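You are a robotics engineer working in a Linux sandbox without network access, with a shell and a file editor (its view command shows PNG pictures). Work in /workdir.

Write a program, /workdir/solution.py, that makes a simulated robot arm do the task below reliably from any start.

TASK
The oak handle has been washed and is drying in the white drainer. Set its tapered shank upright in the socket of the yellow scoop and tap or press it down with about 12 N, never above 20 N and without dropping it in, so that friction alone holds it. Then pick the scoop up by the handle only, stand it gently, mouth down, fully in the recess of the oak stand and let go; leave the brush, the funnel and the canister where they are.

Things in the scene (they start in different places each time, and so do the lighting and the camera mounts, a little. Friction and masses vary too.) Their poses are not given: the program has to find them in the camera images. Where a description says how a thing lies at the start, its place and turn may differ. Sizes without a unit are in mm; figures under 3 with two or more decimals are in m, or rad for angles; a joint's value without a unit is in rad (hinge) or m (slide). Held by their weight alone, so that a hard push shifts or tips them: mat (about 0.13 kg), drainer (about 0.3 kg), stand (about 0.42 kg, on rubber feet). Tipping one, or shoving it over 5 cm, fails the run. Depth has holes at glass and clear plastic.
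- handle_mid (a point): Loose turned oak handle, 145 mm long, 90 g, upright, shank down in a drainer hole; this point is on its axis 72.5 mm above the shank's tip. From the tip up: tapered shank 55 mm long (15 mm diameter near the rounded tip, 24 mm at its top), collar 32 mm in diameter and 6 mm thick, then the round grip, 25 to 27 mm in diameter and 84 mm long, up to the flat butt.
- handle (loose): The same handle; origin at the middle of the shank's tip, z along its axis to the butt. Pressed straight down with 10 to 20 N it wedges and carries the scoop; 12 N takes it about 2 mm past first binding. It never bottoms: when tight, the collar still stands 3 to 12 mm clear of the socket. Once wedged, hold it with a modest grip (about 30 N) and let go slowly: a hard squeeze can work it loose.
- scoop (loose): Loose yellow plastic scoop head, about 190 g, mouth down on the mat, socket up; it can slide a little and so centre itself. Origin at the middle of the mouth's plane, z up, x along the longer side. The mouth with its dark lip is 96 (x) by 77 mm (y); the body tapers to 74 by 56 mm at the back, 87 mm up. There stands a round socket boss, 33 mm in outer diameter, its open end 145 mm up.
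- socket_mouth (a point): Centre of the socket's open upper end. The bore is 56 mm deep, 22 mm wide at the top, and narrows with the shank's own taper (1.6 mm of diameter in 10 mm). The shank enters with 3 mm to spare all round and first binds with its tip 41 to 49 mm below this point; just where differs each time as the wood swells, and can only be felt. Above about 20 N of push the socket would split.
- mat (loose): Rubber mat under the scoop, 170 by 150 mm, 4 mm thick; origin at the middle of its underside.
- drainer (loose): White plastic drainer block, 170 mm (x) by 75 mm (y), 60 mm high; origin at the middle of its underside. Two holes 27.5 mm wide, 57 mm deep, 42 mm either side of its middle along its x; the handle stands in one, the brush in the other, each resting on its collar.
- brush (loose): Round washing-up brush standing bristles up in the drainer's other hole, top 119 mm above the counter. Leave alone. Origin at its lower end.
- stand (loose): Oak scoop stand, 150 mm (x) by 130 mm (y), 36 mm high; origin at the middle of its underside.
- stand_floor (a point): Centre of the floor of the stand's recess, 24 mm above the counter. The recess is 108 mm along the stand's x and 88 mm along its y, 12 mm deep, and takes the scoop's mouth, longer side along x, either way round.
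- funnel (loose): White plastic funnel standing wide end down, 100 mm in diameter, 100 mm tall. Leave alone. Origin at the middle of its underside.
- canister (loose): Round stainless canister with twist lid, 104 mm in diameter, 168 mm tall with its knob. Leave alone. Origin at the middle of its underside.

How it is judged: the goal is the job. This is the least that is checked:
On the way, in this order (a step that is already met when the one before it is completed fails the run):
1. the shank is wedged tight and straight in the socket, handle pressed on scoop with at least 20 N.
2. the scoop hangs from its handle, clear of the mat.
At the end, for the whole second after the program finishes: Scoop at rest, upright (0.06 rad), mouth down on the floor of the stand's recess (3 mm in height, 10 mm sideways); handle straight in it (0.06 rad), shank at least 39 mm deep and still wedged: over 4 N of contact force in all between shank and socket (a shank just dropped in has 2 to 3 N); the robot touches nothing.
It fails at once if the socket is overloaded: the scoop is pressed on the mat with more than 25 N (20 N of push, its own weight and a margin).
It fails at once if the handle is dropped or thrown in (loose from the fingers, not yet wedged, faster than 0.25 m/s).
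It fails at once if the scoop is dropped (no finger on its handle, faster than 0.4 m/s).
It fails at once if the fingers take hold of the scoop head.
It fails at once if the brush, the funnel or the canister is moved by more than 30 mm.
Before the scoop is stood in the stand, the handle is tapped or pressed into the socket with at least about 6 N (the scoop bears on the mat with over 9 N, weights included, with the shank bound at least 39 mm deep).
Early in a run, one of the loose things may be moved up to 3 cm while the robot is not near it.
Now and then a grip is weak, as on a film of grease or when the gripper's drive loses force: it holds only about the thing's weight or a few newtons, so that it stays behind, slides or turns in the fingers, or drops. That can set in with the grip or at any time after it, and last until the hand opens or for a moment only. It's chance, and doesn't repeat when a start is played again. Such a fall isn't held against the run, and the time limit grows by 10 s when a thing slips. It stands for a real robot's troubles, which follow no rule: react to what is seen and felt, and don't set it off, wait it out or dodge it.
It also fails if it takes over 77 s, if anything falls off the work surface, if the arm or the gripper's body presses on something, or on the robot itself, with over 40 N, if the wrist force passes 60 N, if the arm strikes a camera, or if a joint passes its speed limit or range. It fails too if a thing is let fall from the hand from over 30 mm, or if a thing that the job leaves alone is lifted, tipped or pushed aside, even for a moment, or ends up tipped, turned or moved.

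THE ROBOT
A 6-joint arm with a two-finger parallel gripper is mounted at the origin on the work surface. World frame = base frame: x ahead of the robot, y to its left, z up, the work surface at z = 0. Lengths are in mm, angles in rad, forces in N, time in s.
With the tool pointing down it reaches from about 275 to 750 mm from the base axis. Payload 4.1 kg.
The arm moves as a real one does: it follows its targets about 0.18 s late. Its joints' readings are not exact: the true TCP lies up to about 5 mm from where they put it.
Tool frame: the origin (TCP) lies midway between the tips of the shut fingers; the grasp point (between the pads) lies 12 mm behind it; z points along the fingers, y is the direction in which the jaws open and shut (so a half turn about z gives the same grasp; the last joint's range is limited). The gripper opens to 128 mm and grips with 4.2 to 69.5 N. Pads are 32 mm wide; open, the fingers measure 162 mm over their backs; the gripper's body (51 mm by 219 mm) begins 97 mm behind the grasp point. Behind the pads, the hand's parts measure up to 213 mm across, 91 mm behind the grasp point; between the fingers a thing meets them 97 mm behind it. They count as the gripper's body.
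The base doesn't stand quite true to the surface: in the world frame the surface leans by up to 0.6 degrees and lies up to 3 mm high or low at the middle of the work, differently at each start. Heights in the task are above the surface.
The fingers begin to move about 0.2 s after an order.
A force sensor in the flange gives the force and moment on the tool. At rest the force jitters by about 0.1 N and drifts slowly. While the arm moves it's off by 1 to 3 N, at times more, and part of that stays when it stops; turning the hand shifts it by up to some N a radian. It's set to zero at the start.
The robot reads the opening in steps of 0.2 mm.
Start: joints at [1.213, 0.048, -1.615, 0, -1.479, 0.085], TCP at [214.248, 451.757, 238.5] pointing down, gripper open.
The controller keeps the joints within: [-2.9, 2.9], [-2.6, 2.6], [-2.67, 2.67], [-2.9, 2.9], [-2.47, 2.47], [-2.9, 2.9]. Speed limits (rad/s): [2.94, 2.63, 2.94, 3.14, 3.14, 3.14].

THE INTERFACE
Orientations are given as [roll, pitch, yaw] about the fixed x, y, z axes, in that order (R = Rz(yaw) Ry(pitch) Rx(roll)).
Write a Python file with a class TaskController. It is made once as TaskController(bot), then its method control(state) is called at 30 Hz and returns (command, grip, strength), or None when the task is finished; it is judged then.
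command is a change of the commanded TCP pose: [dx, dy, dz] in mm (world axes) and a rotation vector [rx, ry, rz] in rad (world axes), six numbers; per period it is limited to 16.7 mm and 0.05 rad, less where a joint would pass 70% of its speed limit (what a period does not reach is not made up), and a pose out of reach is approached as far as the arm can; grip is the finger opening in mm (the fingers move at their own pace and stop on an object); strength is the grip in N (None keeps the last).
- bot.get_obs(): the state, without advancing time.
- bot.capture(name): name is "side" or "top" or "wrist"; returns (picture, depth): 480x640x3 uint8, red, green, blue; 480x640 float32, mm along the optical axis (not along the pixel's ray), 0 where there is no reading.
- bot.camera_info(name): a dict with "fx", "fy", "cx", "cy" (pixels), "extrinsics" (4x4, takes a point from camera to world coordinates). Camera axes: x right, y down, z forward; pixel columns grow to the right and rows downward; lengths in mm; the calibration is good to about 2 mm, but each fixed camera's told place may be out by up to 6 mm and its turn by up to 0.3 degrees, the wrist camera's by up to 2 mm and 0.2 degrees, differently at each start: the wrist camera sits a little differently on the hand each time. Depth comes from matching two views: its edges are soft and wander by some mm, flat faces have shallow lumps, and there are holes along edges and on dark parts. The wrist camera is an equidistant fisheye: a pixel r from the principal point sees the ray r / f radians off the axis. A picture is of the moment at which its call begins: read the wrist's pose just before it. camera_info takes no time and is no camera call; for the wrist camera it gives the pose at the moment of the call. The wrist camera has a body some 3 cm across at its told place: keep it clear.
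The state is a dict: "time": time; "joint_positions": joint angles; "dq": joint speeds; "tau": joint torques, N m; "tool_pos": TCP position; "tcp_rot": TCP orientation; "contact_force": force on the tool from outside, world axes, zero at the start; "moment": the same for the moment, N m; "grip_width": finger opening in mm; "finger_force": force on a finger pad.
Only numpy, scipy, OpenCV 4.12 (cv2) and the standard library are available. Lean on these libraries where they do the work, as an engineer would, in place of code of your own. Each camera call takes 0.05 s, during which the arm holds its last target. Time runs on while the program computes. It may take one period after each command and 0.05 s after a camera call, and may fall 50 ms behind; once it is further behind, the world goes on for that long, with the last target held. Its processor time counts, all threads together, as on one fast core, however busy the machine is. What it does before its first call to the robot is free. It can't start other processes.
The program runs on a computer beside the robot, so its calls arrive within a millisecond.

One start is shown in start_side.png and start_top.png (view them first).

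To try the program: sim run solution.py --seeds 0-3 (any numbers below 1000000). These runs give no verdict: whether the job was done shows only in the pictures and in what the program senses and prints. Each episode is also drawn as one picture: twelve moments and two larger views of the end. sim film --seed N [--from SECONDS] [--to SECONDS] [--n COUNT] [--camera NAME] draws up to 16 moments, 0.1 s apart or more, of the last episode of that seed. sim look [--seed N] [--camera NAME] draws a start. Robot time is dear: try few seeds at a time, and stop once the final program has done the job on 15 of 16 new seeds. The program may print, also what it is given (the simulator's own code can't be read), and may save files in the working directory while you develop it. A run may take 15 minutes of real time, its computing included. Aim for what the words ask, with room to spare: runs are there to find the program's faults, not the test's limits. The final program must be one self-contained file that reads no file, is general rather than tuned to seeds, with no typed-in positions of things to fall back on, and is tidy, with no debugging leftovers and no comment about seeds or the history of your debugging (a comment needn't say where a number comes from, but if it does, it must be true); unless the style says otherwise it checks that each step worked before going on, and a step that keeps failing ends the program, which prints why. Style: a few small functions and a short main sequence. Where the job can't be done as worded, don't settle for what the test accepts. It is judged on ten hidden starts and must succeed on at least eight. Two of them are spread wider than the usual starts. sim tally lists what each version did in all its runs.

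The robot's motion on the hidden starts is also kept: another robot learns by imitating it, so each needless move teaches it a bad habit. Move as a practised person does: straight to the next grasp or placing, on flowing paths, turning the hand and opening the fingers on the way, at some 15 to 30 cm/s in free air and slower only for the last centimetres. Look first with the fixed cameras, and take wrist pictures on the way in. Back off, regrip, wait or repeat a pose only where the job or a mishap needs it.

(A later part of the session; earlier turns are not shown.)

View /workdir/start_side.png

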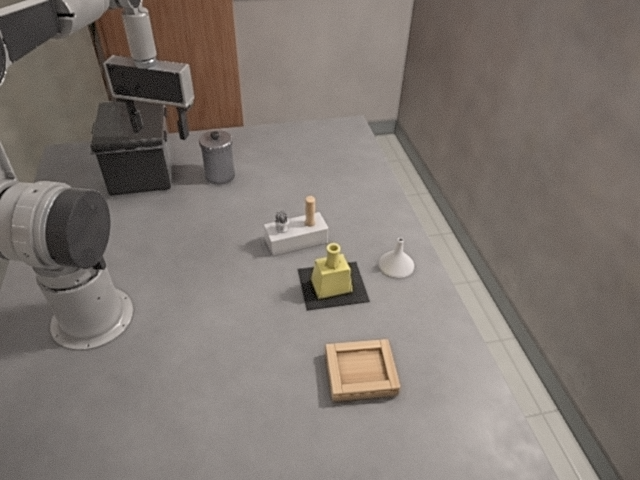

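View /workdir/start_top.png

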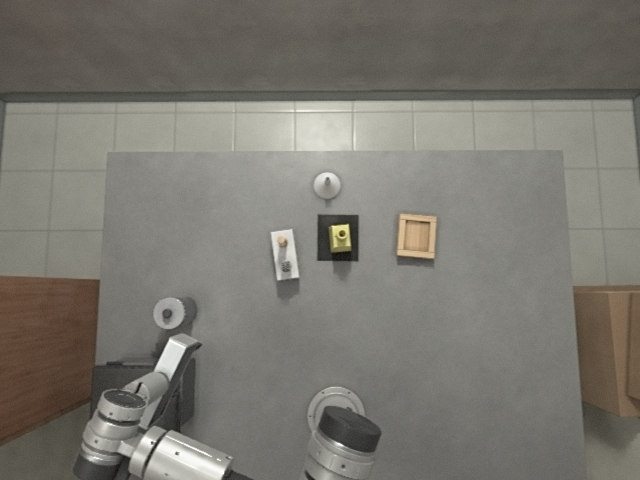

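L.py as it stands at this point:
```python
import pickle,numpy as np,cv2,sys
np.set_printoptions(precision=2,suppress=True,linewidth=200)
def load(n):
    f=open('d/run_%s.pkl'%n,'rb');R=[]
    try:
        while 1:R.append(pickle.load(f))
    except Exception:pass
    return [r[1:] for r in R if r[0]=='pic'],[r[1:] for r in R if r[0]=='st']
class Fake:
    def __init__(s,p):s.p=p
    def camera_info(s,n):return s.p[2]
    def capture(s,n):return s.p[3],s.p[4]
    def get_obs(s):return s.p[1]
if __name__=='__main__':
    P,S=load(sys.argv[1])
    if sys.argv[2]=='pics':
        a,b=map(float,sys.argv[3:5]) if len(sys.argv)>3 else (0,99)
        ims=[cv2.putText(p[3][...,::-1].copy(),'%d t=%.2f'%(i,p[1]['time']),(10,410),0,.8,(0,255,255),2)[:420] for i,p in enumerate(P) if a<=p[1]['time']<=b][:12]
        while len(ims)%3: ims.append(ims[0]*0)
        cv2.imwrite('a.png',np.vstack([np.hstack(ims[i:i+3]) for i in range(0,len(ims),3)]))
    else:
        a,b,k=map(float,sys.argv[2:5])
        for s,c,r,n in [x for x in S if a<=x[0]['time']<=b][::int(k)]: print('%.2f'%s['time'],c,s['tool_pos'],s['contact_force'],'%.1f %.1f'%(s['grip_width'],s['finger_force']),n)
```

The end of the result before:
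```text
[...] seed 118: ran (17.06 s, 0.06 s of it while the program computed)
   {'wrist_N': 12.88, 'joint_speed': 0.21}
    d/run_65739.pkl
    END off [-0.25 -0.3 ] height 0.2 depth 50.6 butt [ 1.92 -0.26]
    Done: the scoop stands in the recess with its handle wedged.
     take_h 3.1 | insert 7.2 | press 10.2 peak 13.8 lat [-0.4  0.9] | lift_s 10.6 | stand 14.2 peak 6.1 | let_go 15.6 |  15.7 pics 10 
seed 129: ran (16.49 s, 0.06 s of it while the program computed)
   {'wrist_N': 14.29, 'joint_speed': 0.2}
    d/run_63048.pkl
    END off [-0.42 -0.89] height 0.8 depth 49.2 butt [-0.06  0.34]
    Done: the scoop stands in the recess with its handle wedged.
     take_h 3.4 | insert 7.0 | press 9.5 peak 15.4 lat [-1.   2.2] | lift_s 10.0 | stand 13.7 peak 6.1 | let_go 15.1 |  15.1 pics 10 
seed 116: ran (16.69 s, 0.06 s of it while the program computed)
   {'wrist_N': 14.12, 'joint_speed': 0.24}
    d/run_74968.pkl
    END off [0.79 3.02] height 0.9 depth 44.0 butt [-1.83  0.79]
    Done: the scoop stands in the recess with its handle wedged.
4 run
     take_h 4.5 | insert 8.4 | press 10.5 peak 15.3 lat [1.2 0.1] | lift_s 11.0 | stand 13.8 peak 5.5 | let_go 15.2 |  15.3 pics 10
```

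```bash
cd /workdir; python3 L.py 63048 5.5 10 3|cut -c1-110; python3 L.py 74968 7.2 11 3|cut -c1-110; python3 -c "
from L import *
P,S=load(63048);t=np.array([s[0]['time'] for s in S]);print([(round(t[i],2),round(d,2),S[i][3]) for i,d in enumerate(np.diff(t)) if d>.04])"; cat solution.py
```

```text
5.52 [622.51  42.22 261.41] [622.19  42.47 264.32] [-3.45  1.35 -0.61] 25.4 30.0 attempt/insert_shank/lower
5.62 [622.51  42.22 256.41] [622.15  42.79 263.94] [-3.49  1.4   0.13] 25.4 30.0 attempt/insert_shank/lower
5.72 [622.51  42.22 251.41] [622.83  43.05 261.2 ] [-3.72  0.72 -0.4 ] 25.4 30.0 attempt/insert_shank/lower
5.82 [622.51  42.22 249.68] [622.33  42.97 256.14] [-3.17  0.72 -0.37] 25.4 30.0 attempt/insert_shank/lower
5.92 [622.51  42.22 248.58] [621.52  42.91 251.34] [-3.5   0.89 -0.52] 25.4 30.0 attempt/insert_shank/lower
6.02 [622.51  42.22 247.48] [621.59  42.95 249.29] [-3.59  0.13 -0.59] 25.4 30.0 attempt/insert_shank/lower
6.12 [622.51  42.22 246.38] [622.45  42.94 248.81] [-3.85  0.32 -0.24] 25.4 30.0 attempt/insert_shank/lower
6.22 [622.51  42.22 245.28] [622.85  42.72 248.08] [-3.39  0.72  0.01] 25.4 30.0 attempt/insert_shank/lower
6.32 [622.51  42.22 244.18] [622.71  42.51 246.82] [-4.06  1.02 -0.19] 25.4 30.0 attempt/insert_shank/lower
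6.42 [622.51  42.22 243.08] [622.55  42.34 245.52] [-3.44  0.61 -0.31] 25.4 30.0 attempt/insert_shank/lower
6.57 [622.51  42.22 239.08] [622.54  42.31 243.99] [-3.82  1.37 -0.43] 25.4 30.0 attempt/insert_shank/lower
6.67 [622.51  42.22 233.08] [622.9   42.35 242.9 ] [-3.48  0.72 -0.56] 25.4 30.0 attempt/insert_shank/lower
6.77 [622.51  42.22 227.08] [623.35  42.42 239.36] [-2.86  1.3  -0.56] 25.4 30.0 attempt/insert_shank/lower
6.87 [622.51  42.22 221.08] [622.72  42.32 233.17] [-3.02  1.78 -1.59] 25.4 30.0 attempt/insert_shank/lower
6.97 [622.51  42.22 215.08] [622.08  42.25 226.42] [-3.11  2.04 -0.69] 25.4 30.0 attempt/insert_shank/lower
7.07 [622.51  42.22 210.84] [622.15  42.24 220.41] [-3.18  1.09  0.12] 25.4 30.0 attempt/press_home
7.17 [622.51  42.22 210.14] [622.31  42.26 214.87] [-3.42  0.5  -0.3 ] 25.4 30.0 attempt/press_home
7.27 [622.51  42.22 209.44] [621.91  42.22 211.13] [-2.97  2.36 -0.78] 25.4 30.0 attempt/press_home
7.37 [622.51  42.22 208.74] [622.29  42.27 210.12] [-3.76  1.46 -0.69] 25.4 30.0 attempt/press_home
7.47 [622.51  42.22 208.04] [622.76  42.36 209.89] [-3.61  0.95 -0.24] 25.4 30.0 attempt/press_home
7.57 [622.51  42.22 207.34] [622.85  42.37 209.29] [-3.7   0.95 -0.76] 25.4 30.0 attempt/press_home
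7.67 [622.51  42.22 206.64] [622.66  42.32 208.41] [-3.54  1.01 -0.47] 25.4 30.0 attempt/press_home
7.77 [622.51  42.22 205.94] [622.59  42.33 207.51] [-3.44  1.32 -0.12] 25.4 30.0 attempt/press_home
7.87 [622.51  42.22 205.24] [622.6   42.28 206.74] [-3.12  1.52 -0.15] 25.4 30.0 attempt/press_home
7.97 [622.51  42.22 204.54] [622.59  42.32 205.99] [-3.61  1.54 -0.56] 25.4 30.0 attempt/press_home
8.07 [622.51  42.22 203.84] [622.57  42.33 205.27] [-2.97  0.98 -0.37] 25.4 30.0 attempt/press_home
8.17 [622.51  42.22 203.14] [622.56  42.31 204.58] [-3.84  1.61 -0.47] 25.4 30.0 attempt/press_home
8.27 [622.51  42.22 202.44] [622.55  42.29 203.88] [-3.46  1.58 -0.3 ] 25.4 30.0 attempt/press_home
8.37 [622.51  42.22 201.74] [622.56  42.34 203.21] [-3.85  2.36  0.79] 25.4 30.0 attempt/press_home
8.47 [622.51  42.22 201.04] [622.6   42.32 202.61] [-4.58  2.11  1.99] 25.4 30.0 attempt/press_home
8.57 [622.48  42.29 200.5 ] [622.71  42.35 202.14] [-4.67  2.93  3.51] 25.4 30.0 attempt/press_home
8.67 [622.44  42.4  200.15] [622.78  42.33 201.63] [-4.33  3.26  6.4 ] 25.4 30.0 attempt/press_home
8.77 [622.4   42.55 199.89] [622.82  42.36 201.27] [-5.02  3.95  8.49] 25.4 30.0 attempt/press_home
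8.87 [622.35  42.7  199.67] [622.76  42.36 200.83] [-4.73  3.5   5.9 ] 25.4 30.0 attempt/press_home
8.97 [622.29  42.86 199.49] [622.83  42.39 200.69] [-4.86  4.1  10.95] 25.4 30.0 attempt/press_home
9.07 [622.23  43.   199.33] [622.84  42.41 200.49] [-4.69  2.97  5.18] 25.4 30.0 attempt/press_home
9.17 [622.2   43.14 199.17] [622.79  42.39 200.26] [-4.65  4.43 11.78] 25.4 30.0 attempt/press_home
9.27 [622.15  43.31 199.14] [622.89  42.47 200.25] [-4.59  3.75 12.42] 25.4 30.0 attempt/press_home
9.37 [622.1   43.46 199.16] [622.9   42.6  200.22] [-4.7   3.38 13.7 ] 25.4 30.0 attempt/press_home
9.47 [622.05  43.59 199.26] [622.94  42.71 200.25] [-4.41  2.78 14.43] 25.4 30.0 attempt/press_home
9.57 [622.04  43.62 199.51] [622.8   42.78 200.03] [-4.17  2.7   8.5 ] 25.4 30.0 attempt/lift_scoop/wait
9.67 [622.04  43.62 202.12] [622.74  42.84 199.93] [-4.08  2.08 12.82] 25.4 30.0 attempt/lift_scoop/wait
9.77 [622.04  43.62 209.  ] [622.62  42.83 199.95] [-3.68  2.06  5.1 ] 25.4 30.0 attempt/lift_scoop/wait
9.87 [622.04  43.62 219.72] [621.09  42.67 201.2 ] [-3.66  0.51 -3.63] 25.4 30.0 attempt/lift_scoop/wait
9.97 [622.04  43.62 236.74] [620.29  42.75 207.42] [-4.04  0.63 -4.09] 25.4 30.0 attempt/lift_scoop/finish/wai
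7.22 [439.92  -9.09 248.44] [439.99  -9.56 254.18] [-3.06 -3.92 -1.09] 25.4 29.9 attempt/insert_shank/lower
7.32 [439.92  -9.09 247.34] [439.18  -9.41 249.82] [-3.23 -4.32 -0.52] 25.4 29.9 attempt/insert_shank/lower
7.42 [439.92  -9.09 246.24] [439.25  -9.28 247.92] [-2.77 -4.81 -0.91] 25.4 29.9 attempt/insert_shank/lower
7.52 [439.92  -9.09 245.14] [440.04  -9.16 247.47] [-3.08 -4.9  -0.4 ] 25.4 29.9 attempt/insert_shank/lower
7.62 [439.92  -9.09 244.04] [440.38  -9.1  246.69] [-2.79 -4.64 -0.13] 25.4 29.9 attempt/insert_shank/lower
7.72 [439.92  -9.09 242.94] [440.2   -9.12 245.45] [-2.72 -4.98  0.67] 25.4 29.9 attempt/insert_shank/lower
7.82 [439.92  -9.09 241.84] [440.12  -9.12 244.29] [-2.9  -3.79  0.32] 25.4 29.9 attempt/insert_shank/lower
7.97 [439.92  -9.09 237.84] [440.03  -9.12 242.79] [-2.74 -4.67  0.14] 25.4 29.9 attempt/insert_shank/lower
8.07 [439.92  -9.09 231.84] [440.37  -9.09 241.67] [-2.63 -4.95  0.07] 25.4 29.9 attempt/insert_shank/lower
8.17 [439.92  -9.09 225.84] [440.78  -9.05 237.98] [-2.71 -4.55  0.24] 25.4 29.9 attempt/insert_shank/lower
8.27 [439.92  -9.09 219.84] [440.18  -9.1  231.74] [-2.13 -5.03  0.28] 25.4 29.9 attempt/insert_shank/lower
8.37 [439.92  -9.09 213.84] [439.58  -9.17 225.16] [-2.8  -5.21 -0.15] 25.4 29.9 attempt/insert_shank/lower
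8.47 [439.92  -9.09 209.61] [439.64  -9.16 219.21] [-2.12 -5.45 -0.16] 25.4 29.9 attempt/press_home
8.57 [439.92  -9.09 208.91] [439.82  -9.13 213.68] [-1.87 -5.81  0.35] 25.4 29.9 attempt/press_home
8.67 [439.92  -9.09 208.21] [439.47  -9.32 210.06] [-1.86 -5.41  0.69] 25.4 29.9 attempt/press_home
8.77 [439.92  -9.09 207.51] [439.91  -9.28 209.  ] [-2.04 -5.54  0.98] 25.4 29.9 attempt/press_home
8.87 [439.92  -9.09 206.81] [440.45  -9.23 208.81] [-1.44 -5.61  1.55] 25.4 29.9 attempt/press_home
8.97 [439.92  -9.09 206.11] [440.54  -9.25 208.19] [-1.75 -5.56  2.03] 25.4 29.9 attempt/press_home
9.07 [439.95  -9.1  205.52] [440.43  -9.22 207.32] [-1.43 -5.13  4.01] 25.4 29.9 attempt/press_home
9.17 [440.04  -9.16 205.14] [440.5   -9.23 206.63] [-0.61 -5.76  6.15] 25.4 29.9 attempt/press_home
9.27 [440.16  -9.24 204.84] [440.62  -9.23 206.13] [-0.71 -6.08  6.57] 25.4 29.9 attempt/press_home
9.37 [440.27  -9.32 204.59] [440.77  -9.22 205.85] [-0.75 -6.25  6.61] 25.4 29.9 attempt/press_home
9.47 [440.4   -9.4  204.36] [440.93  -9.21 205.64] [-0.7  -5.62  8.41] 25.4 29.9 attempt/press_home
9.57 [440.49  -9.49 204.19] [441.05  -9.21 205.44] [-1.24 -6.29  9.54] 25.4 29.9 attempt/press_home
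9.67 [440.57  -9.58 204.07] [441.16  -9.19 205.32] [-1.35 -5.94 11.2 ] 25.4 29.9 attempt/press_home
9.77 [440.64  -9.65 203.95] [441.24  -9.18 205.16] [-1.59 -6.19 12.26] 25.4 29.9 attempt/press_home
9.87 [440.71  -9.72 203.89] [441.29  -9.21 205.04] [-1.33 -5.92 13.18] 25.4 29.9 attempt/press_home
9.97 [440.77  -9.78 203.8 ] [441.31  -9.17 204.88] [-1.4  -5.44 11.59] 25.4 29.9 attempt/press_home
10.07 [440.84  -9.82 203.77] [441.36  -9.23 204.81] [-1.84 -4.85 13.78] 25.4 29.9 attempt/press_home
10.17 [440.9   -9.84 203.86] [441.42  -9.29 204.82] [-1.63 -4.79 15.05] 25.4 29.9 attempt/press_home
10.27 [440.96  -9.84 203.75] [441.39  -9.32 204.62] [-1.86 -4.39 11.45] 25.4 29.9 attempt/press_home
10.37 [441.02  -9.84 203.76] [441.37  -9.35 204.54] [-1.86 -4.09 14.41] 25.4 29.9 attempt/press_home
10.47 [441.09  -9.84 203.85] [441.37  -9.37 204.53] [-1.74 -4.53 14.31] 25.4 29.9 attempt/press_home
10.57 [441.1   -9.84 204.09] [441.41  -9.36 204.54] [-1.83 -4.46 13.6 ] 25.4 29.9 attempt/lift_scoop/wait
10.67 [441.1   -9.84 206.69] [441.48  -9.34 204.56] [-2.25 -4.61 12.79] 25.4 29.9 attempt/lift_scoop/wait
10.77 [441.1   -9.84 213.56] [441.33  -9.34 204.64] [-1.69 -4.53  1.02] 25.4 29.9 attempt/lift_scoop/wait
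10.87 [441.1   -9.84 224.33] [439.58  -9.31 206.12] [-2.98 -4.89 -3.33] 25.4 29.9 attempt/lift_scoop/wait
10.97 [441.1   -9.84 241.65] [439.11  -9.51 212.4 ] [-2.37 -3.62 -3.25] 25.4 29.9 attempt/lift_scoop/finish/wa
[(np.float64(0.0), np.float64(0.08), 'attempt/take_handle/home_in'), (np.float64(1.52), np.float64(0.08), 'attempt/take_handle/home_in/wait'), (np.float64(1.87), np.float64(0.08), 'attempt/take_handle/finish/wait'), (np.float64(4.68), np.float64(0.08), 'attempt/insert_shank/home_in/wait'), (np.float64(5.03), np.float64(0.08), 'attempt/insert_shank/arrive/finish/wait'), (np.float64(6.45), np.float64(0.08), 'attempt/insert_shank/lower'), (np.float64(9.97), np.float64(0.08), 'attempt/lift_scoop/finish/wait'), (np.float64(11.12), np.float64(0.08), 'attempt/stand_scoop/home_in/wait'), (np.float64(11.47), np.float64(0.08), 'attempt/stand_scoop/arrive/finish/wait')]
"""Wedge the oak handle into the scoop, then stand the scoop in its stand. Units: mm, rad, N, s.

The steps are generators: each `yield` lets one control period pass.
"""
from collections import deque, namedtuple
from contextlib import suppress
from itertools import product

import cv2
import numpy as np
from scipy.optimize import least_squares, minimize
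from scipy.spatial.transform import Rotation

cv2.setNumThreads(1)

HANDLE_LENGTH, BUTT_IN_DRAINER = 145, 150
SCOOP_HEIGHT, BOSS_HEIGHT, MAT = 145, 58, 4
STAND_HEIGHT, RECESS_DEPTH = 36, 12
LEAST_DEPTH, USUAL_DEPTH = 40, 48       # of the wedged shank in the socket
GRASP_DEPTH = 45        # fingertips below the butt
CLEARANCE = 16          # under a carried thing
OPENING, GRIP_FORCE, PRESS_FORCE = 60, 30, 12
PERIOD, LAG = 1 / 30, 0.18
SPEED, TURN_SPEED, RAMP = 260, 0.8, 0.45
SHOULDER_HEIGHT, HAND_LENGTH, WRIST_REACH = 316, 397, 825
ATTEMPTS = 5
UP = np.array([0.0, 0.0, 1.0])

Place = namedtuple("Place", "pos yaw", defaults=[None])     # middle of a thing's top; its turn, if known


class Mishap(Exception):
    """A step did not work, but the job can be taken up again."""


class Stuck(Exception):
    """The job cannot be finished."""


def turn(yaw):
    return Rotation.from_rotvec(yaw * UP)


def least_turn(angle):
    """The same turn, as small as possible, for a thing that fits either way round."""
    return (angle + np.pi / 2) % np.pi - np.pi / 2


def bearing(pos):
    return np.arctan2(pos[1], pos[0])


def apart(a, b):
    """Horizontal distance."""
    return np.hypot(a[..., 0] - b[0], a[..., 1] - b[1])


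# ---------------------------------------------------------------- seeing

def circle(diameter):
    """An outline: pairs of points, one just inside and one just outside an edge."""
    a = np.linspace(0, 2 * np.pi, 48, endpoint=False)
    return np.array([(diameter / 2 + d) * np.c_[np.cos(a), np.sin(a), 0 * a] for d in (-0.8, 0.8)])


def rectangle(length, width, z=0):
    t, one = np.linspace(-0.9, 0.9, 20), np.ones(20)
    unit = np.vstack([side for e in (-one, one) for side in (np.c_[t, e, one], np.c_[e, t, one])])
    return np.array([unit * [length / 2 + d, width / 2 + d, z] for d in (-1, 1)])


def grid(reach, cell):
    """Level square of points round the origin."""
    ticks = cell * np.arange(-(reach // cell), reach // cell + 1)
    x, y = np.meshgrid(ticks, ticks)
    return np.dstack([x, y, 0 * x])


class Face:
    """The level face by which a thing is known. It lies within `heights`, `sunk` below the thing's top."""

    def __init__(self, name, heights, radius, covers, outline, turns, sunk=0):
        self.name, self.heights, self.outline, self.sunk = name, heights, outline, sunk
        self.reach, self.cell = radius + 50, max(1.5, radius / 33)
        self.stencils = {}
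        for yaw in np.linspace(0, np.pi, turns, endpoint=False):
            cells = abs(grid(radius, self.cell) @ turn(yaw).as_matrix())
            self.stencils[yaw] = np.float32(covers(cells[..., 0], cells[..., 1]))


def scoop_face(*more_edges):
    return Face("scoop", (80, 220), 48, lambda x, y: (x < 37) & (y < 28) & (np.hypot(x, y) > 17),
                np.hstack([rectangle(74, 56, -BOSS_HEIGHT), *more_edges]), turns=36, sunk=BOSS_HEIGHT)


EMPTY_SCOOP, HAFTED_SCOOP = scoop_face(circle(22), circle(33)), scoop_face(rectangle(92, 73, 6 - SCOOP_HEIGHT))
BUTT = Face("handle", (135, 420), 15, lambda x, y: np.hypot(x, y) < 13, circle(24.5), turns=1)
STAND = Face("stand", (31, 42), 100, lambda x, y: (x < 75) & (y < 65) & ((x > 54) | (y > 44)),
             np.hstack([rectangle(150, 130), rectangle(108, 88)]), turns=72)


def plane_normal(points):
    """Upward normal of the plane in which most of the points lie."""
    for _ in range(3):
        centred = points - points.mean(0)
        normal = np.linalg.eigh(centred.T @ centred)[1][:, 0]
        off = abs(centred @ normal)
        points = points[off < 2.5 * np.median(off)]
    return normal * np.sign(normal[2])


class View:
    """One picture, with each pixel's world point, height above the counter and white-balanced colour."""

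    def __init__(self, bot, name, hue_split=0):
        self.cam = cam = bot.camera_info(name)
        picture, depth = bot.capture(name)
        v, u = np.indices(depth.shape, np.float32)
        x, y = (u - float(cam["cx"])) / float(cam["fx"]), (v - float(cam["cy"])) / float(cam["fy"])
        r = cv2.magnitude(x, y) + 1e-6
        spread = depth * np.tan(r) / r if name == "wrist" else depth
        self.points = cv2.transform(cv2.merge([x * spread, y * spread, depth]), cam["extrinsics"][:3])
        x, y, z = cv2.split(self.points)
        self.valid = (depth > 0) & (x > 150) & (cv2.magnitude(x, y) < 880)
        counter = (self.valid & (abs(z) < 20))[::6, ::6]
        self.up = plane_normal(self.points[::6, ::6][counter])
        self.height = cv2.transform(self.points, self.up[None])
        self.height -= np.median(self.height[::6, ::6][counter])
        grey = np.median(picture[::6, ::6][counter], axis=0)
        picture = cv2.GaussianBlur(cv2.transform(picture, np.diag(grey.mean() / grey)), (0, 0), 0.8)
        self.picture = np.float32(picture)
        self.hue, saturation, value = cv2.split(cv2.cvtColor(picture, cv2.COLOR_RGB2HSV))
        self.coloured = self.valid & (saturation > 36) & (value > 40) & (self.hue > 5) & (self.hue < 40)
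        self.oak, self.yellow = self.coloured & (self.hue < hue_split), self.coloured & (self.hue >= hue_split)

    def between(self, low, high):
        return self.valid & (self.height > low) & (self.height < high)

    def sample(self, image, points):
        """Values of a wrist image where the world points appear."""
        pose = self.cam["extrinsics"]
        x, y, z = np.moveaxis((points - pose[:3, 3]) @ pose[:3, :3], -1, 0)
< truncated lines 227-493 >
...opening
        yield
    arm.opening = OPENING
    yield from arm.wait(0.2)


# ---------------------------------------------------------------- the job

def take_handle(arm, scene):
    """Grip the upright handle from above."""
    def aim(view):
        scene.butt = find(view, BUTT, scene.butt)
        return scene.butt.pos + hover, square_to(view.up, yaw)

    hover, yaw = 35 * UP, bearing(scene.scoop.pos) if scene.hole is None else arm.yaw
    if apart(arm.goal, scene.butt.pos) > 8:
        arm.move(scene.butt.pos + hover, square_to(UP, yaw))
        yield from home_in(arm, scene, aim, 150)
        yield from arm.finish(early=0.25)
    arm.move(scene.butt.pos + GRASP_DEPTH * arm.goal_rot.apply(UP), speed=170)
    yield from arm.finish(early=0.05)
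    yield from close_hand(arm)


def insert_shank(arm, scene):
    """Draw the handle out, carry it over the socket and lower it to just short of binding."""
    def aim(view):
        scene.scoop = find(view, EMPTY_SCOOP, scene.scoop)
        butt = find(view, BUTT, Place(arm.pos)).pos
        oak = view.points[view.coloured & (view.points[..., 2] > scene.scoop.pos[2] + 6)]
        butt, axis = fit_handle(oak[apart(oak, butt) < 60], butt, -UP)
        target = scene.scoop.pos + (CLEARANCE + HANDLE_LENGTH - 60) * view.up
        return carry_pose(arm, butt + 60 * axis, axis, target, square_to(view.up, yaw))

    if scene.hole is None:
        scene.hole = scene.butt.pos
    top = max(scene.hole[2] + HANDLE_LENGTH - GRASP_DEPTH + CLEARANCE, arm.goal[2])
    yaw = bearing(scene.scoop.pos)
    arm.move(np.r_[arm.goal[:2], top])
    yield from arm.finish(early=0.38)
    arm.move(np.r_[scene.scoop.pos[:2], top], turn(yaw - arm.yaw) * arm.goal_rot)
    yield from home_in(arm, scene, aim, 150)
    yield from arm.arrive()
    above, mouth = arm.goal, arm.goal[2] - CLEARANCE
    if (yield from arm.lower([(mouth + 3, 50), (mouth - 6, 11)], limit=5)):
        arm.move(above)
        yield from arm.finish()
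        raise Mishap("the shank caught on the rim of the socket")
    scene.joined = True
    depth = scene.scoop.pos[2] + HANDLE_LENGTH - find(scene.look(), BUTT, Place(arm.pos)).pos[2]
    yield from arm.lower([(arm.pos[2] + depth - 37, 60)], limit=5)


def press_home(arm, scene):
    """Feel for the binding, then press, yielding sideways, until the shank bears the wanted force steadily."""
    lowest, steady = arm.goal[2] - 21, 0
    while steady < 0.35:
        *sideways, push = arm.force(3) - arm.free_force
        steady = steady + PERIOD if push > PRESS_FORCE - 0.8 else max(steady - PERIOD, 0)
        velocity = -np.interp(push, [1.5, 4, PRESS_FORCE + 0.6, 20], [7, 4, 0, -4]) * UP
        if push > 2.5:
            velocity[:2] = np.clip(0.5 * np.array(sideways), -2, 2)
            lowest = max(lowest, arm.goal[2] - 7)
        if arm.goal[2] < lowest:
            yield from open_hand(arm)
            raise Mishap("the handle slid in the fingers while being pressed")
        arm.goal = arm.goal + PERIOD * velocity
        yield
    scene.wedged, scene.depth = True, None


def wedged_scoop(view, scene, near):
    """The butt's position and the scoop's place, checking that the shank is as deep as it was after pressing."""
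    butt, scoop = find(view, BUTT, Place(near)).pos, find(view, HAFTED_SCOOP, Place(near))
    depth = HANDLE_LENGTH - (butt - scoop.pos)[2]
    scene.depth = scene.depth or depth
    if depth < max(LEAST_DEPTH, scene.depth - 1.5):
        raise Mishap("the shank has come loose in the socket")
    return butt, scoop


def lift_scoop(arm, scene):
    """Lift by the handle, and see that handle and scoop come along before leaving."""
    start, ground = arm.goal, scene.scoop.pos[2] - SCOOP_HEIGHT
    height = max(scene.stand.pos[2] + CLEARANCE, ground + CLEARANCE, scene.headroom(start, scene.stand.pos))
    arm.move(start + (height - ground) * UP, speed=140)
    yield from arm.wait(0.43)
    butt, _ = wedged_scoop(scene.look(), scene, arm.pos)
    was_standing = ground < scene.stand.pos[2] + 5
    if was_standing and butt[2] - arm.pos[2] < GRASP_DEPTH - 7:
        arm.halt()
        yield from arm.wait(2 * LAG)
        yield from arm.lower([(start[2], 9)], limit=4)
        yield from open_hand(arm)
        raise Mishap("the handle slid in the fingers while being lifted")
    yield from arm.finish(early=0.35)


def stand_scoop(arm, scene):
    """Carry the scoop over the recess, turning it on the way, and lower it until the floor is felt."""
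    def aim(view):
        scene.stand = find(view, STAND, scene.stand)
        butt, scoop = wedged_scoop(view, scene, arm.pos)
        back = scoop.pos - BOSS_HEIGHT * UP
        target = scene.stand.pos + (CLEARANCE + SCOOP_HEIGHT - BOSS_HEIGHT) * UP
        square = square_to(view.up, arm.yaw + least_turn(scene.stand.yaw - scoop.yaw))
        return carry_pose(arm, back, back - butt, target, square)

    spin = turn(least_turn(scene.stand.yaw - scene.scoop.yaw))
    arm.move(np.r_[scene.stand.pos[:2], arm.goal[2]], spin * arm.goal_rot)
    yield from home_in(arm, scene, aim, 190)
    yield from arm.arrive()
    above, rim = arm.goal, arm.goal[2] - CLEARANCE
    floor = rim - RECESS_DEPTH
    yield from arm.lower([(rim + 3, 50), (floor + 3, 18), (floor - 7, 4)], limit=3)
    if arm.pos[2] > floor + 7:
        arm.move(above)
        yield from arm.finish()
        raise Mishap("the scoop caught on the rim of the recess")


def let_go(arm):
    yield from open_hand(arm)
    arm.move(arm.goal + (GRASP_DEPTH + 20) * UP, speed=200)
    yield from arm.finish()


def check_result(arm, scene):
    view = scene.look()
    butt, scoop = wedged_scoop(view, scene, arm.pos)
    floor = find(view, STAND, scene.stand).pos - RECESS_DEPTH * UP
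    if apart(scoop.pos, floor) > 9 or apart(scoop.pos, butt) > 9 or abs(scoop.pos[2] - SCOOP_HEIGHT - floor[2]) > 3:
        raise Mishap("the scoop does not stand upright on the floor of the recess")


# ---------------------------------------------------------------- after a mishap

def within_reach(pose):
    """Whether a leaning hand gets there with its wrist well bent and ahead of the base, and its last joint in range."""
    _, jaws, fingers = rot_of(pose).as_matrix().T
    wrist = pose[:3] - HAND_LENGTH * fingers - SHOULDER_HEIGHT * UP
    outward = np.r_[wrist[:2], 0] / np.hypot(*wrist[:2])
    return (np.linalg.norm(wrist) < WRIST_REACH and wrist[0] > 200
            and fingers @ outward < 0.45 and jaws @ np.cross(outward, UP) > -0.5)


def has_room(pos, rot, close, far):
    """Whether fingers, body and camera clear the close points, and the wrist passes well above the far ones."""
    x, y, z = rot.inv().apply(close - pos).T
    half_x, half_y = np.interp(-z, [0, 150, 250], [20, 40, 55]), np.interp(-z, [0, 85, 95, 190, 200], [40, 70, 120, 120, 55])
    camera = (abs(z + 194) < 30) & (0 < x) & (x < 105) & (abs(y) < 50)
    hits = np.sum(camera | (z < 3) & (abs(x) < half_x) & (abs(y) < half_y))
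    for back, margin in ((260, 70), (HAND_LENGTH, 125)):
        at = pos - back * rot.apply(UP)
        hits += np.sum((apart(far, at) < margin) & (far[:, 2] > at[2] - margin))
    return hits < 8


def plan_righting(scene, butt, axis, close, home):
    """Two poses: the hand leaning one way grips the lying handle, leaning the other way stands it at home."""
    jaws = np.cross(axis, UP) / np.linalg.norm(np.cross(axis, UP))
    choices = product((0.8, 0.6, 0.4, 0.2), np.linspace(-3, 3, 25), (1, -1))
    for lean, yaw, side in sorted(choices, key=lambda choice: abs(choice[1]) - 4 * choice[0]):
        fingers = np.sin(lean) * np.cross(UP, jaws) - np.cos(lean) * UP
        rot = Rotation.from_matrix(np.c_[np.cross(side * jaws, fingers), side * jaws, fingers])
        spin = turn(yaw) * Rotation.align_vectors([-UP], [axis])[0]
        hold = 42 * axis + (16 * np.sin(lean) - 10) * UP
        grasp, end = (butt + hold, rot), (home + spin.apply(hold), spin * rot)
        way = np.linspace(pose_of(*grasp), pose_of(*end), 7) + np.r_[150 * UP, 0, 0, 0]
        if all(map(within_reach, way)) and all(has_room(*pose, close, scene.skyline) for pose in (grasp, end)):
            return grasp, end
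    raise Stuck("the fallen handle lies where the hand cannot get at it")


def spot_fallen_handle(arm, scene):
    """Bring the wrist camera over the handle and let it stop rolling. Gives its pose and what stands round it."""
    last = None
    for _ in range(12):
        view = scene.look()
        with suppress(Mishap):
            scene.stand = find(view, STAND, scene.stand)
        close = lying_handle(view, scene.stand)
        seen = close or lying_handle(scene.look("top"), scene.stand) or lying_handle(scene.look("side"), scene.stand)
        if seen:
            points, butt, axis, scene.joined = seen
            if not close or apart(arm.goal, butt) > 130:
                arm.move(np.r_[butt[:2], arm.goal[2]])
            elif last is not None and apart(butt, last) < 4:
                obstacles = view.between(33, 42) | view.between(42, 200) & ~view.oak
                beside = np.linalg.norm(np.cross(view.points[obstacles] - butt, axis), axis=1) > 22
                return *fit_handle(points, butt, axis), view.points[obstacles][beside][::3]
            last = butt
        yield from arm.finish(early=-0.4)
    raise Stuck("the fallen handle is not seen lying still")


def right_handle(arm, scene):
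    """Stand a fallen handle where it stood before: in the drainer, or with its scoop on the mat."""
    butt, axis, obstacles = yield from spot_fallen_handle(arm, scene)
    home = scene.scoop.pos + (HANDLE_LENGTH - USUAL_DEPTH) * UP if scene.joined else scene.hole
    (grasp, grasp_rot), (end, end_rot) = plan_righting(scene, butt, axis, obstacles, home)
    arm.opening = 44
    arm.move(grasp + 150 * UP, grasp_rot)
    yield from arm.finish(early=0.2)
    arm.move(grasp + 22 * UP)
    yield from arm.arrive()
    yield from arm.lower([(grasp[2] + 4, 25), (grasp[2] - 1, 10)], limit=5)
    yield from close_hand(arm)
    for goal, rot in ((grasp + 190 * UP, grasp_rot), (end + 150 * UP, end_rot), (end + 62 * UP, end_rot)):
        arm.move(goal, rot)
        yield from arm.finish(early=0.3)
    yield from arm.finish(early=-0.3)
    touched = yield from arm.lower([(end[2] + 48, 15), (end[2] + 10, 40), (end[2] - 16, 9)], limit=4)
    if arm.pos[2] > end[2] + 20 or scene.joined and not touched:
        raise Stuck("the fallen handle cannot be stood up again")
    yield from let_go(arm)
    arm.move(home + 35 * UP, square_to(UP, arm.yaw))
    yield from arm.arrive()


def upright_butt(view, near):
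    """The butt of the handle, if that stands upright near the hand."""
    for patch in patches(view.oak & view.between(140, 330) & (apart(view.points, near) < 150)):
        with suppress(Mishap):
            return find(view, BUTT, Place(view.points[patch].mean(0)))
    return None


def rise_to_look(arm):
    arm.halt()
    ceiling = SHOULDER_HEIGHT - HAND_LENGTH + np.sqrt(max(WRIST_REACH ** 2 - apart(arm.pos, (0, 0)) ** 2, 0))
    arm.move(np.r_[arm.pos[:2], max(arm.goal[2], min(arm.pos[2] + 50, ceiling))])
    yield from arm.finish(early=-0.3)


def let_settle(arm, scene):
    """Watch a dropped handle that still stands until it stops rocking."""
    seen, deadline = [], arm.time + 8
    while arm.time < deadline and (butt := upright_butt(scene.look(), arm.pos)):
        seen.append(butt.pos)
        in_drainer = butt.pos[2] < BUTT_IN_DRAINER + 20
        if in_drainer or len(seen) > 2 and np.ptp(seen[-3:], axis=0).max() < 3:
            return
        yield from arm.wait(0.12)


def recover_handle(arm, scene):
    """With the hand empty, see where the handle stands, righting it first if it fell over."""
    if arm.opening == 0:
        arm.opening = OPENING
        yield from rise_to_look(arm)
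        yield from let_settle(arm, scene)
    if not upright_butt(view := scene.look(), arm.pos):
        if scene.hole is None:
            raise Stuck("the handle does not stand in the drainer")
        yield from right_handle(arm, scene)
        view = scene.look()
    scene.butt = upright_butt(view, arm.pos)
    if not scene.butt:
        raise Mishap("the handle did not stay upright")
    was_wedged, scene.wedged = scene.wedged, False
    scene.joined = scene.butt.pos[2] > MAT + SCOOP_HEIGHT + 65
    if scene.joined:
        scene.scoop = find(view, HAFTED_SCOOP, Place(scene.butt.pos))
        with suppress(Mishap):
            scene.wedged = was_wedged and bool(wedged_scoop(view, scene, scene.butt.pos))


def recover_scoop(arm, scene):
    """With the handle in the hand, see whether the scoop is still on it, and if not, where it stands."""
    yield from arm.finish(early=-LAG)
    with suppress(Mishap):
        _, scene.scoop = wedged_scoop(scene.look(), scene, arm.pos)
        return
    scene.joined = scene.wedged = False
    yield from rise_to_look(arm)
    for view in map(scene.look, ("wrist", "top", "side")):
        for patch in patches(view.yellow & view.between(80, 190)):
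            if patch.sum() > 150 and np.percentile(view.height[patch], 95) > SCOOP_HEIGHT - 22:
                scene.scoop = Place(np.median(view.points[patch], axis=0))
                return
    raise Stuck("the scoop came off the handle and is not seen standing")


# ---------------------------------------------------------------- main sequence

def attempt(arm, scene):
    """Do what is left of the job."""
    if not arm.holding:
        yield from take_handle(arm, scene)
    if not scene.joined:
        yield from insert_shank(arm, scene)
    if not scene.wedged:
        yield from press_home(arm, scene)
    yield from lift_scoop(arm, scene)
    yield from stand_scoop(arm, scene)
    yield from let_go(arm)
    check_result(arm, scene)


def job(arm):
    scene = Scene(arm.bot)
    for mishaps in range(ATTEMPTS):
        try:
            if mishaps and not arm.holding:
                yield from recover_handle(arm, scene)
            elif scene.wedged:
                yield from recover_scoop(arm, scene)
            yield from attempt(arm, scene)
            print("Done: the scoop stands in the recess with its handle wedged.")
            return
        except Mishap as mishap:
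            print(f"Mishap at {arm.time:.1f} s: {mishap}.")
    raise Stuck(f"{ATTEMPTS} attempts failed")


class TaskController:
    def __init__(self, bot):
        self.arm = Arm(bot)
        self.steps = job(self.arm)

    def control(self, state):
        self.arm.sense(state)
        try:
            if self.arm.holding and self.arm.width < 18:
                self.arm.holding = False
                self.steps.throw(Mishap("the handle slipped out of the fingers"))
            else:
                next(self.steps)
        except StopIteration:
            return None
        except Stuck as reason:
            print(f"Giving up: {reason}.")
            return None
        return self.arm.command()
```

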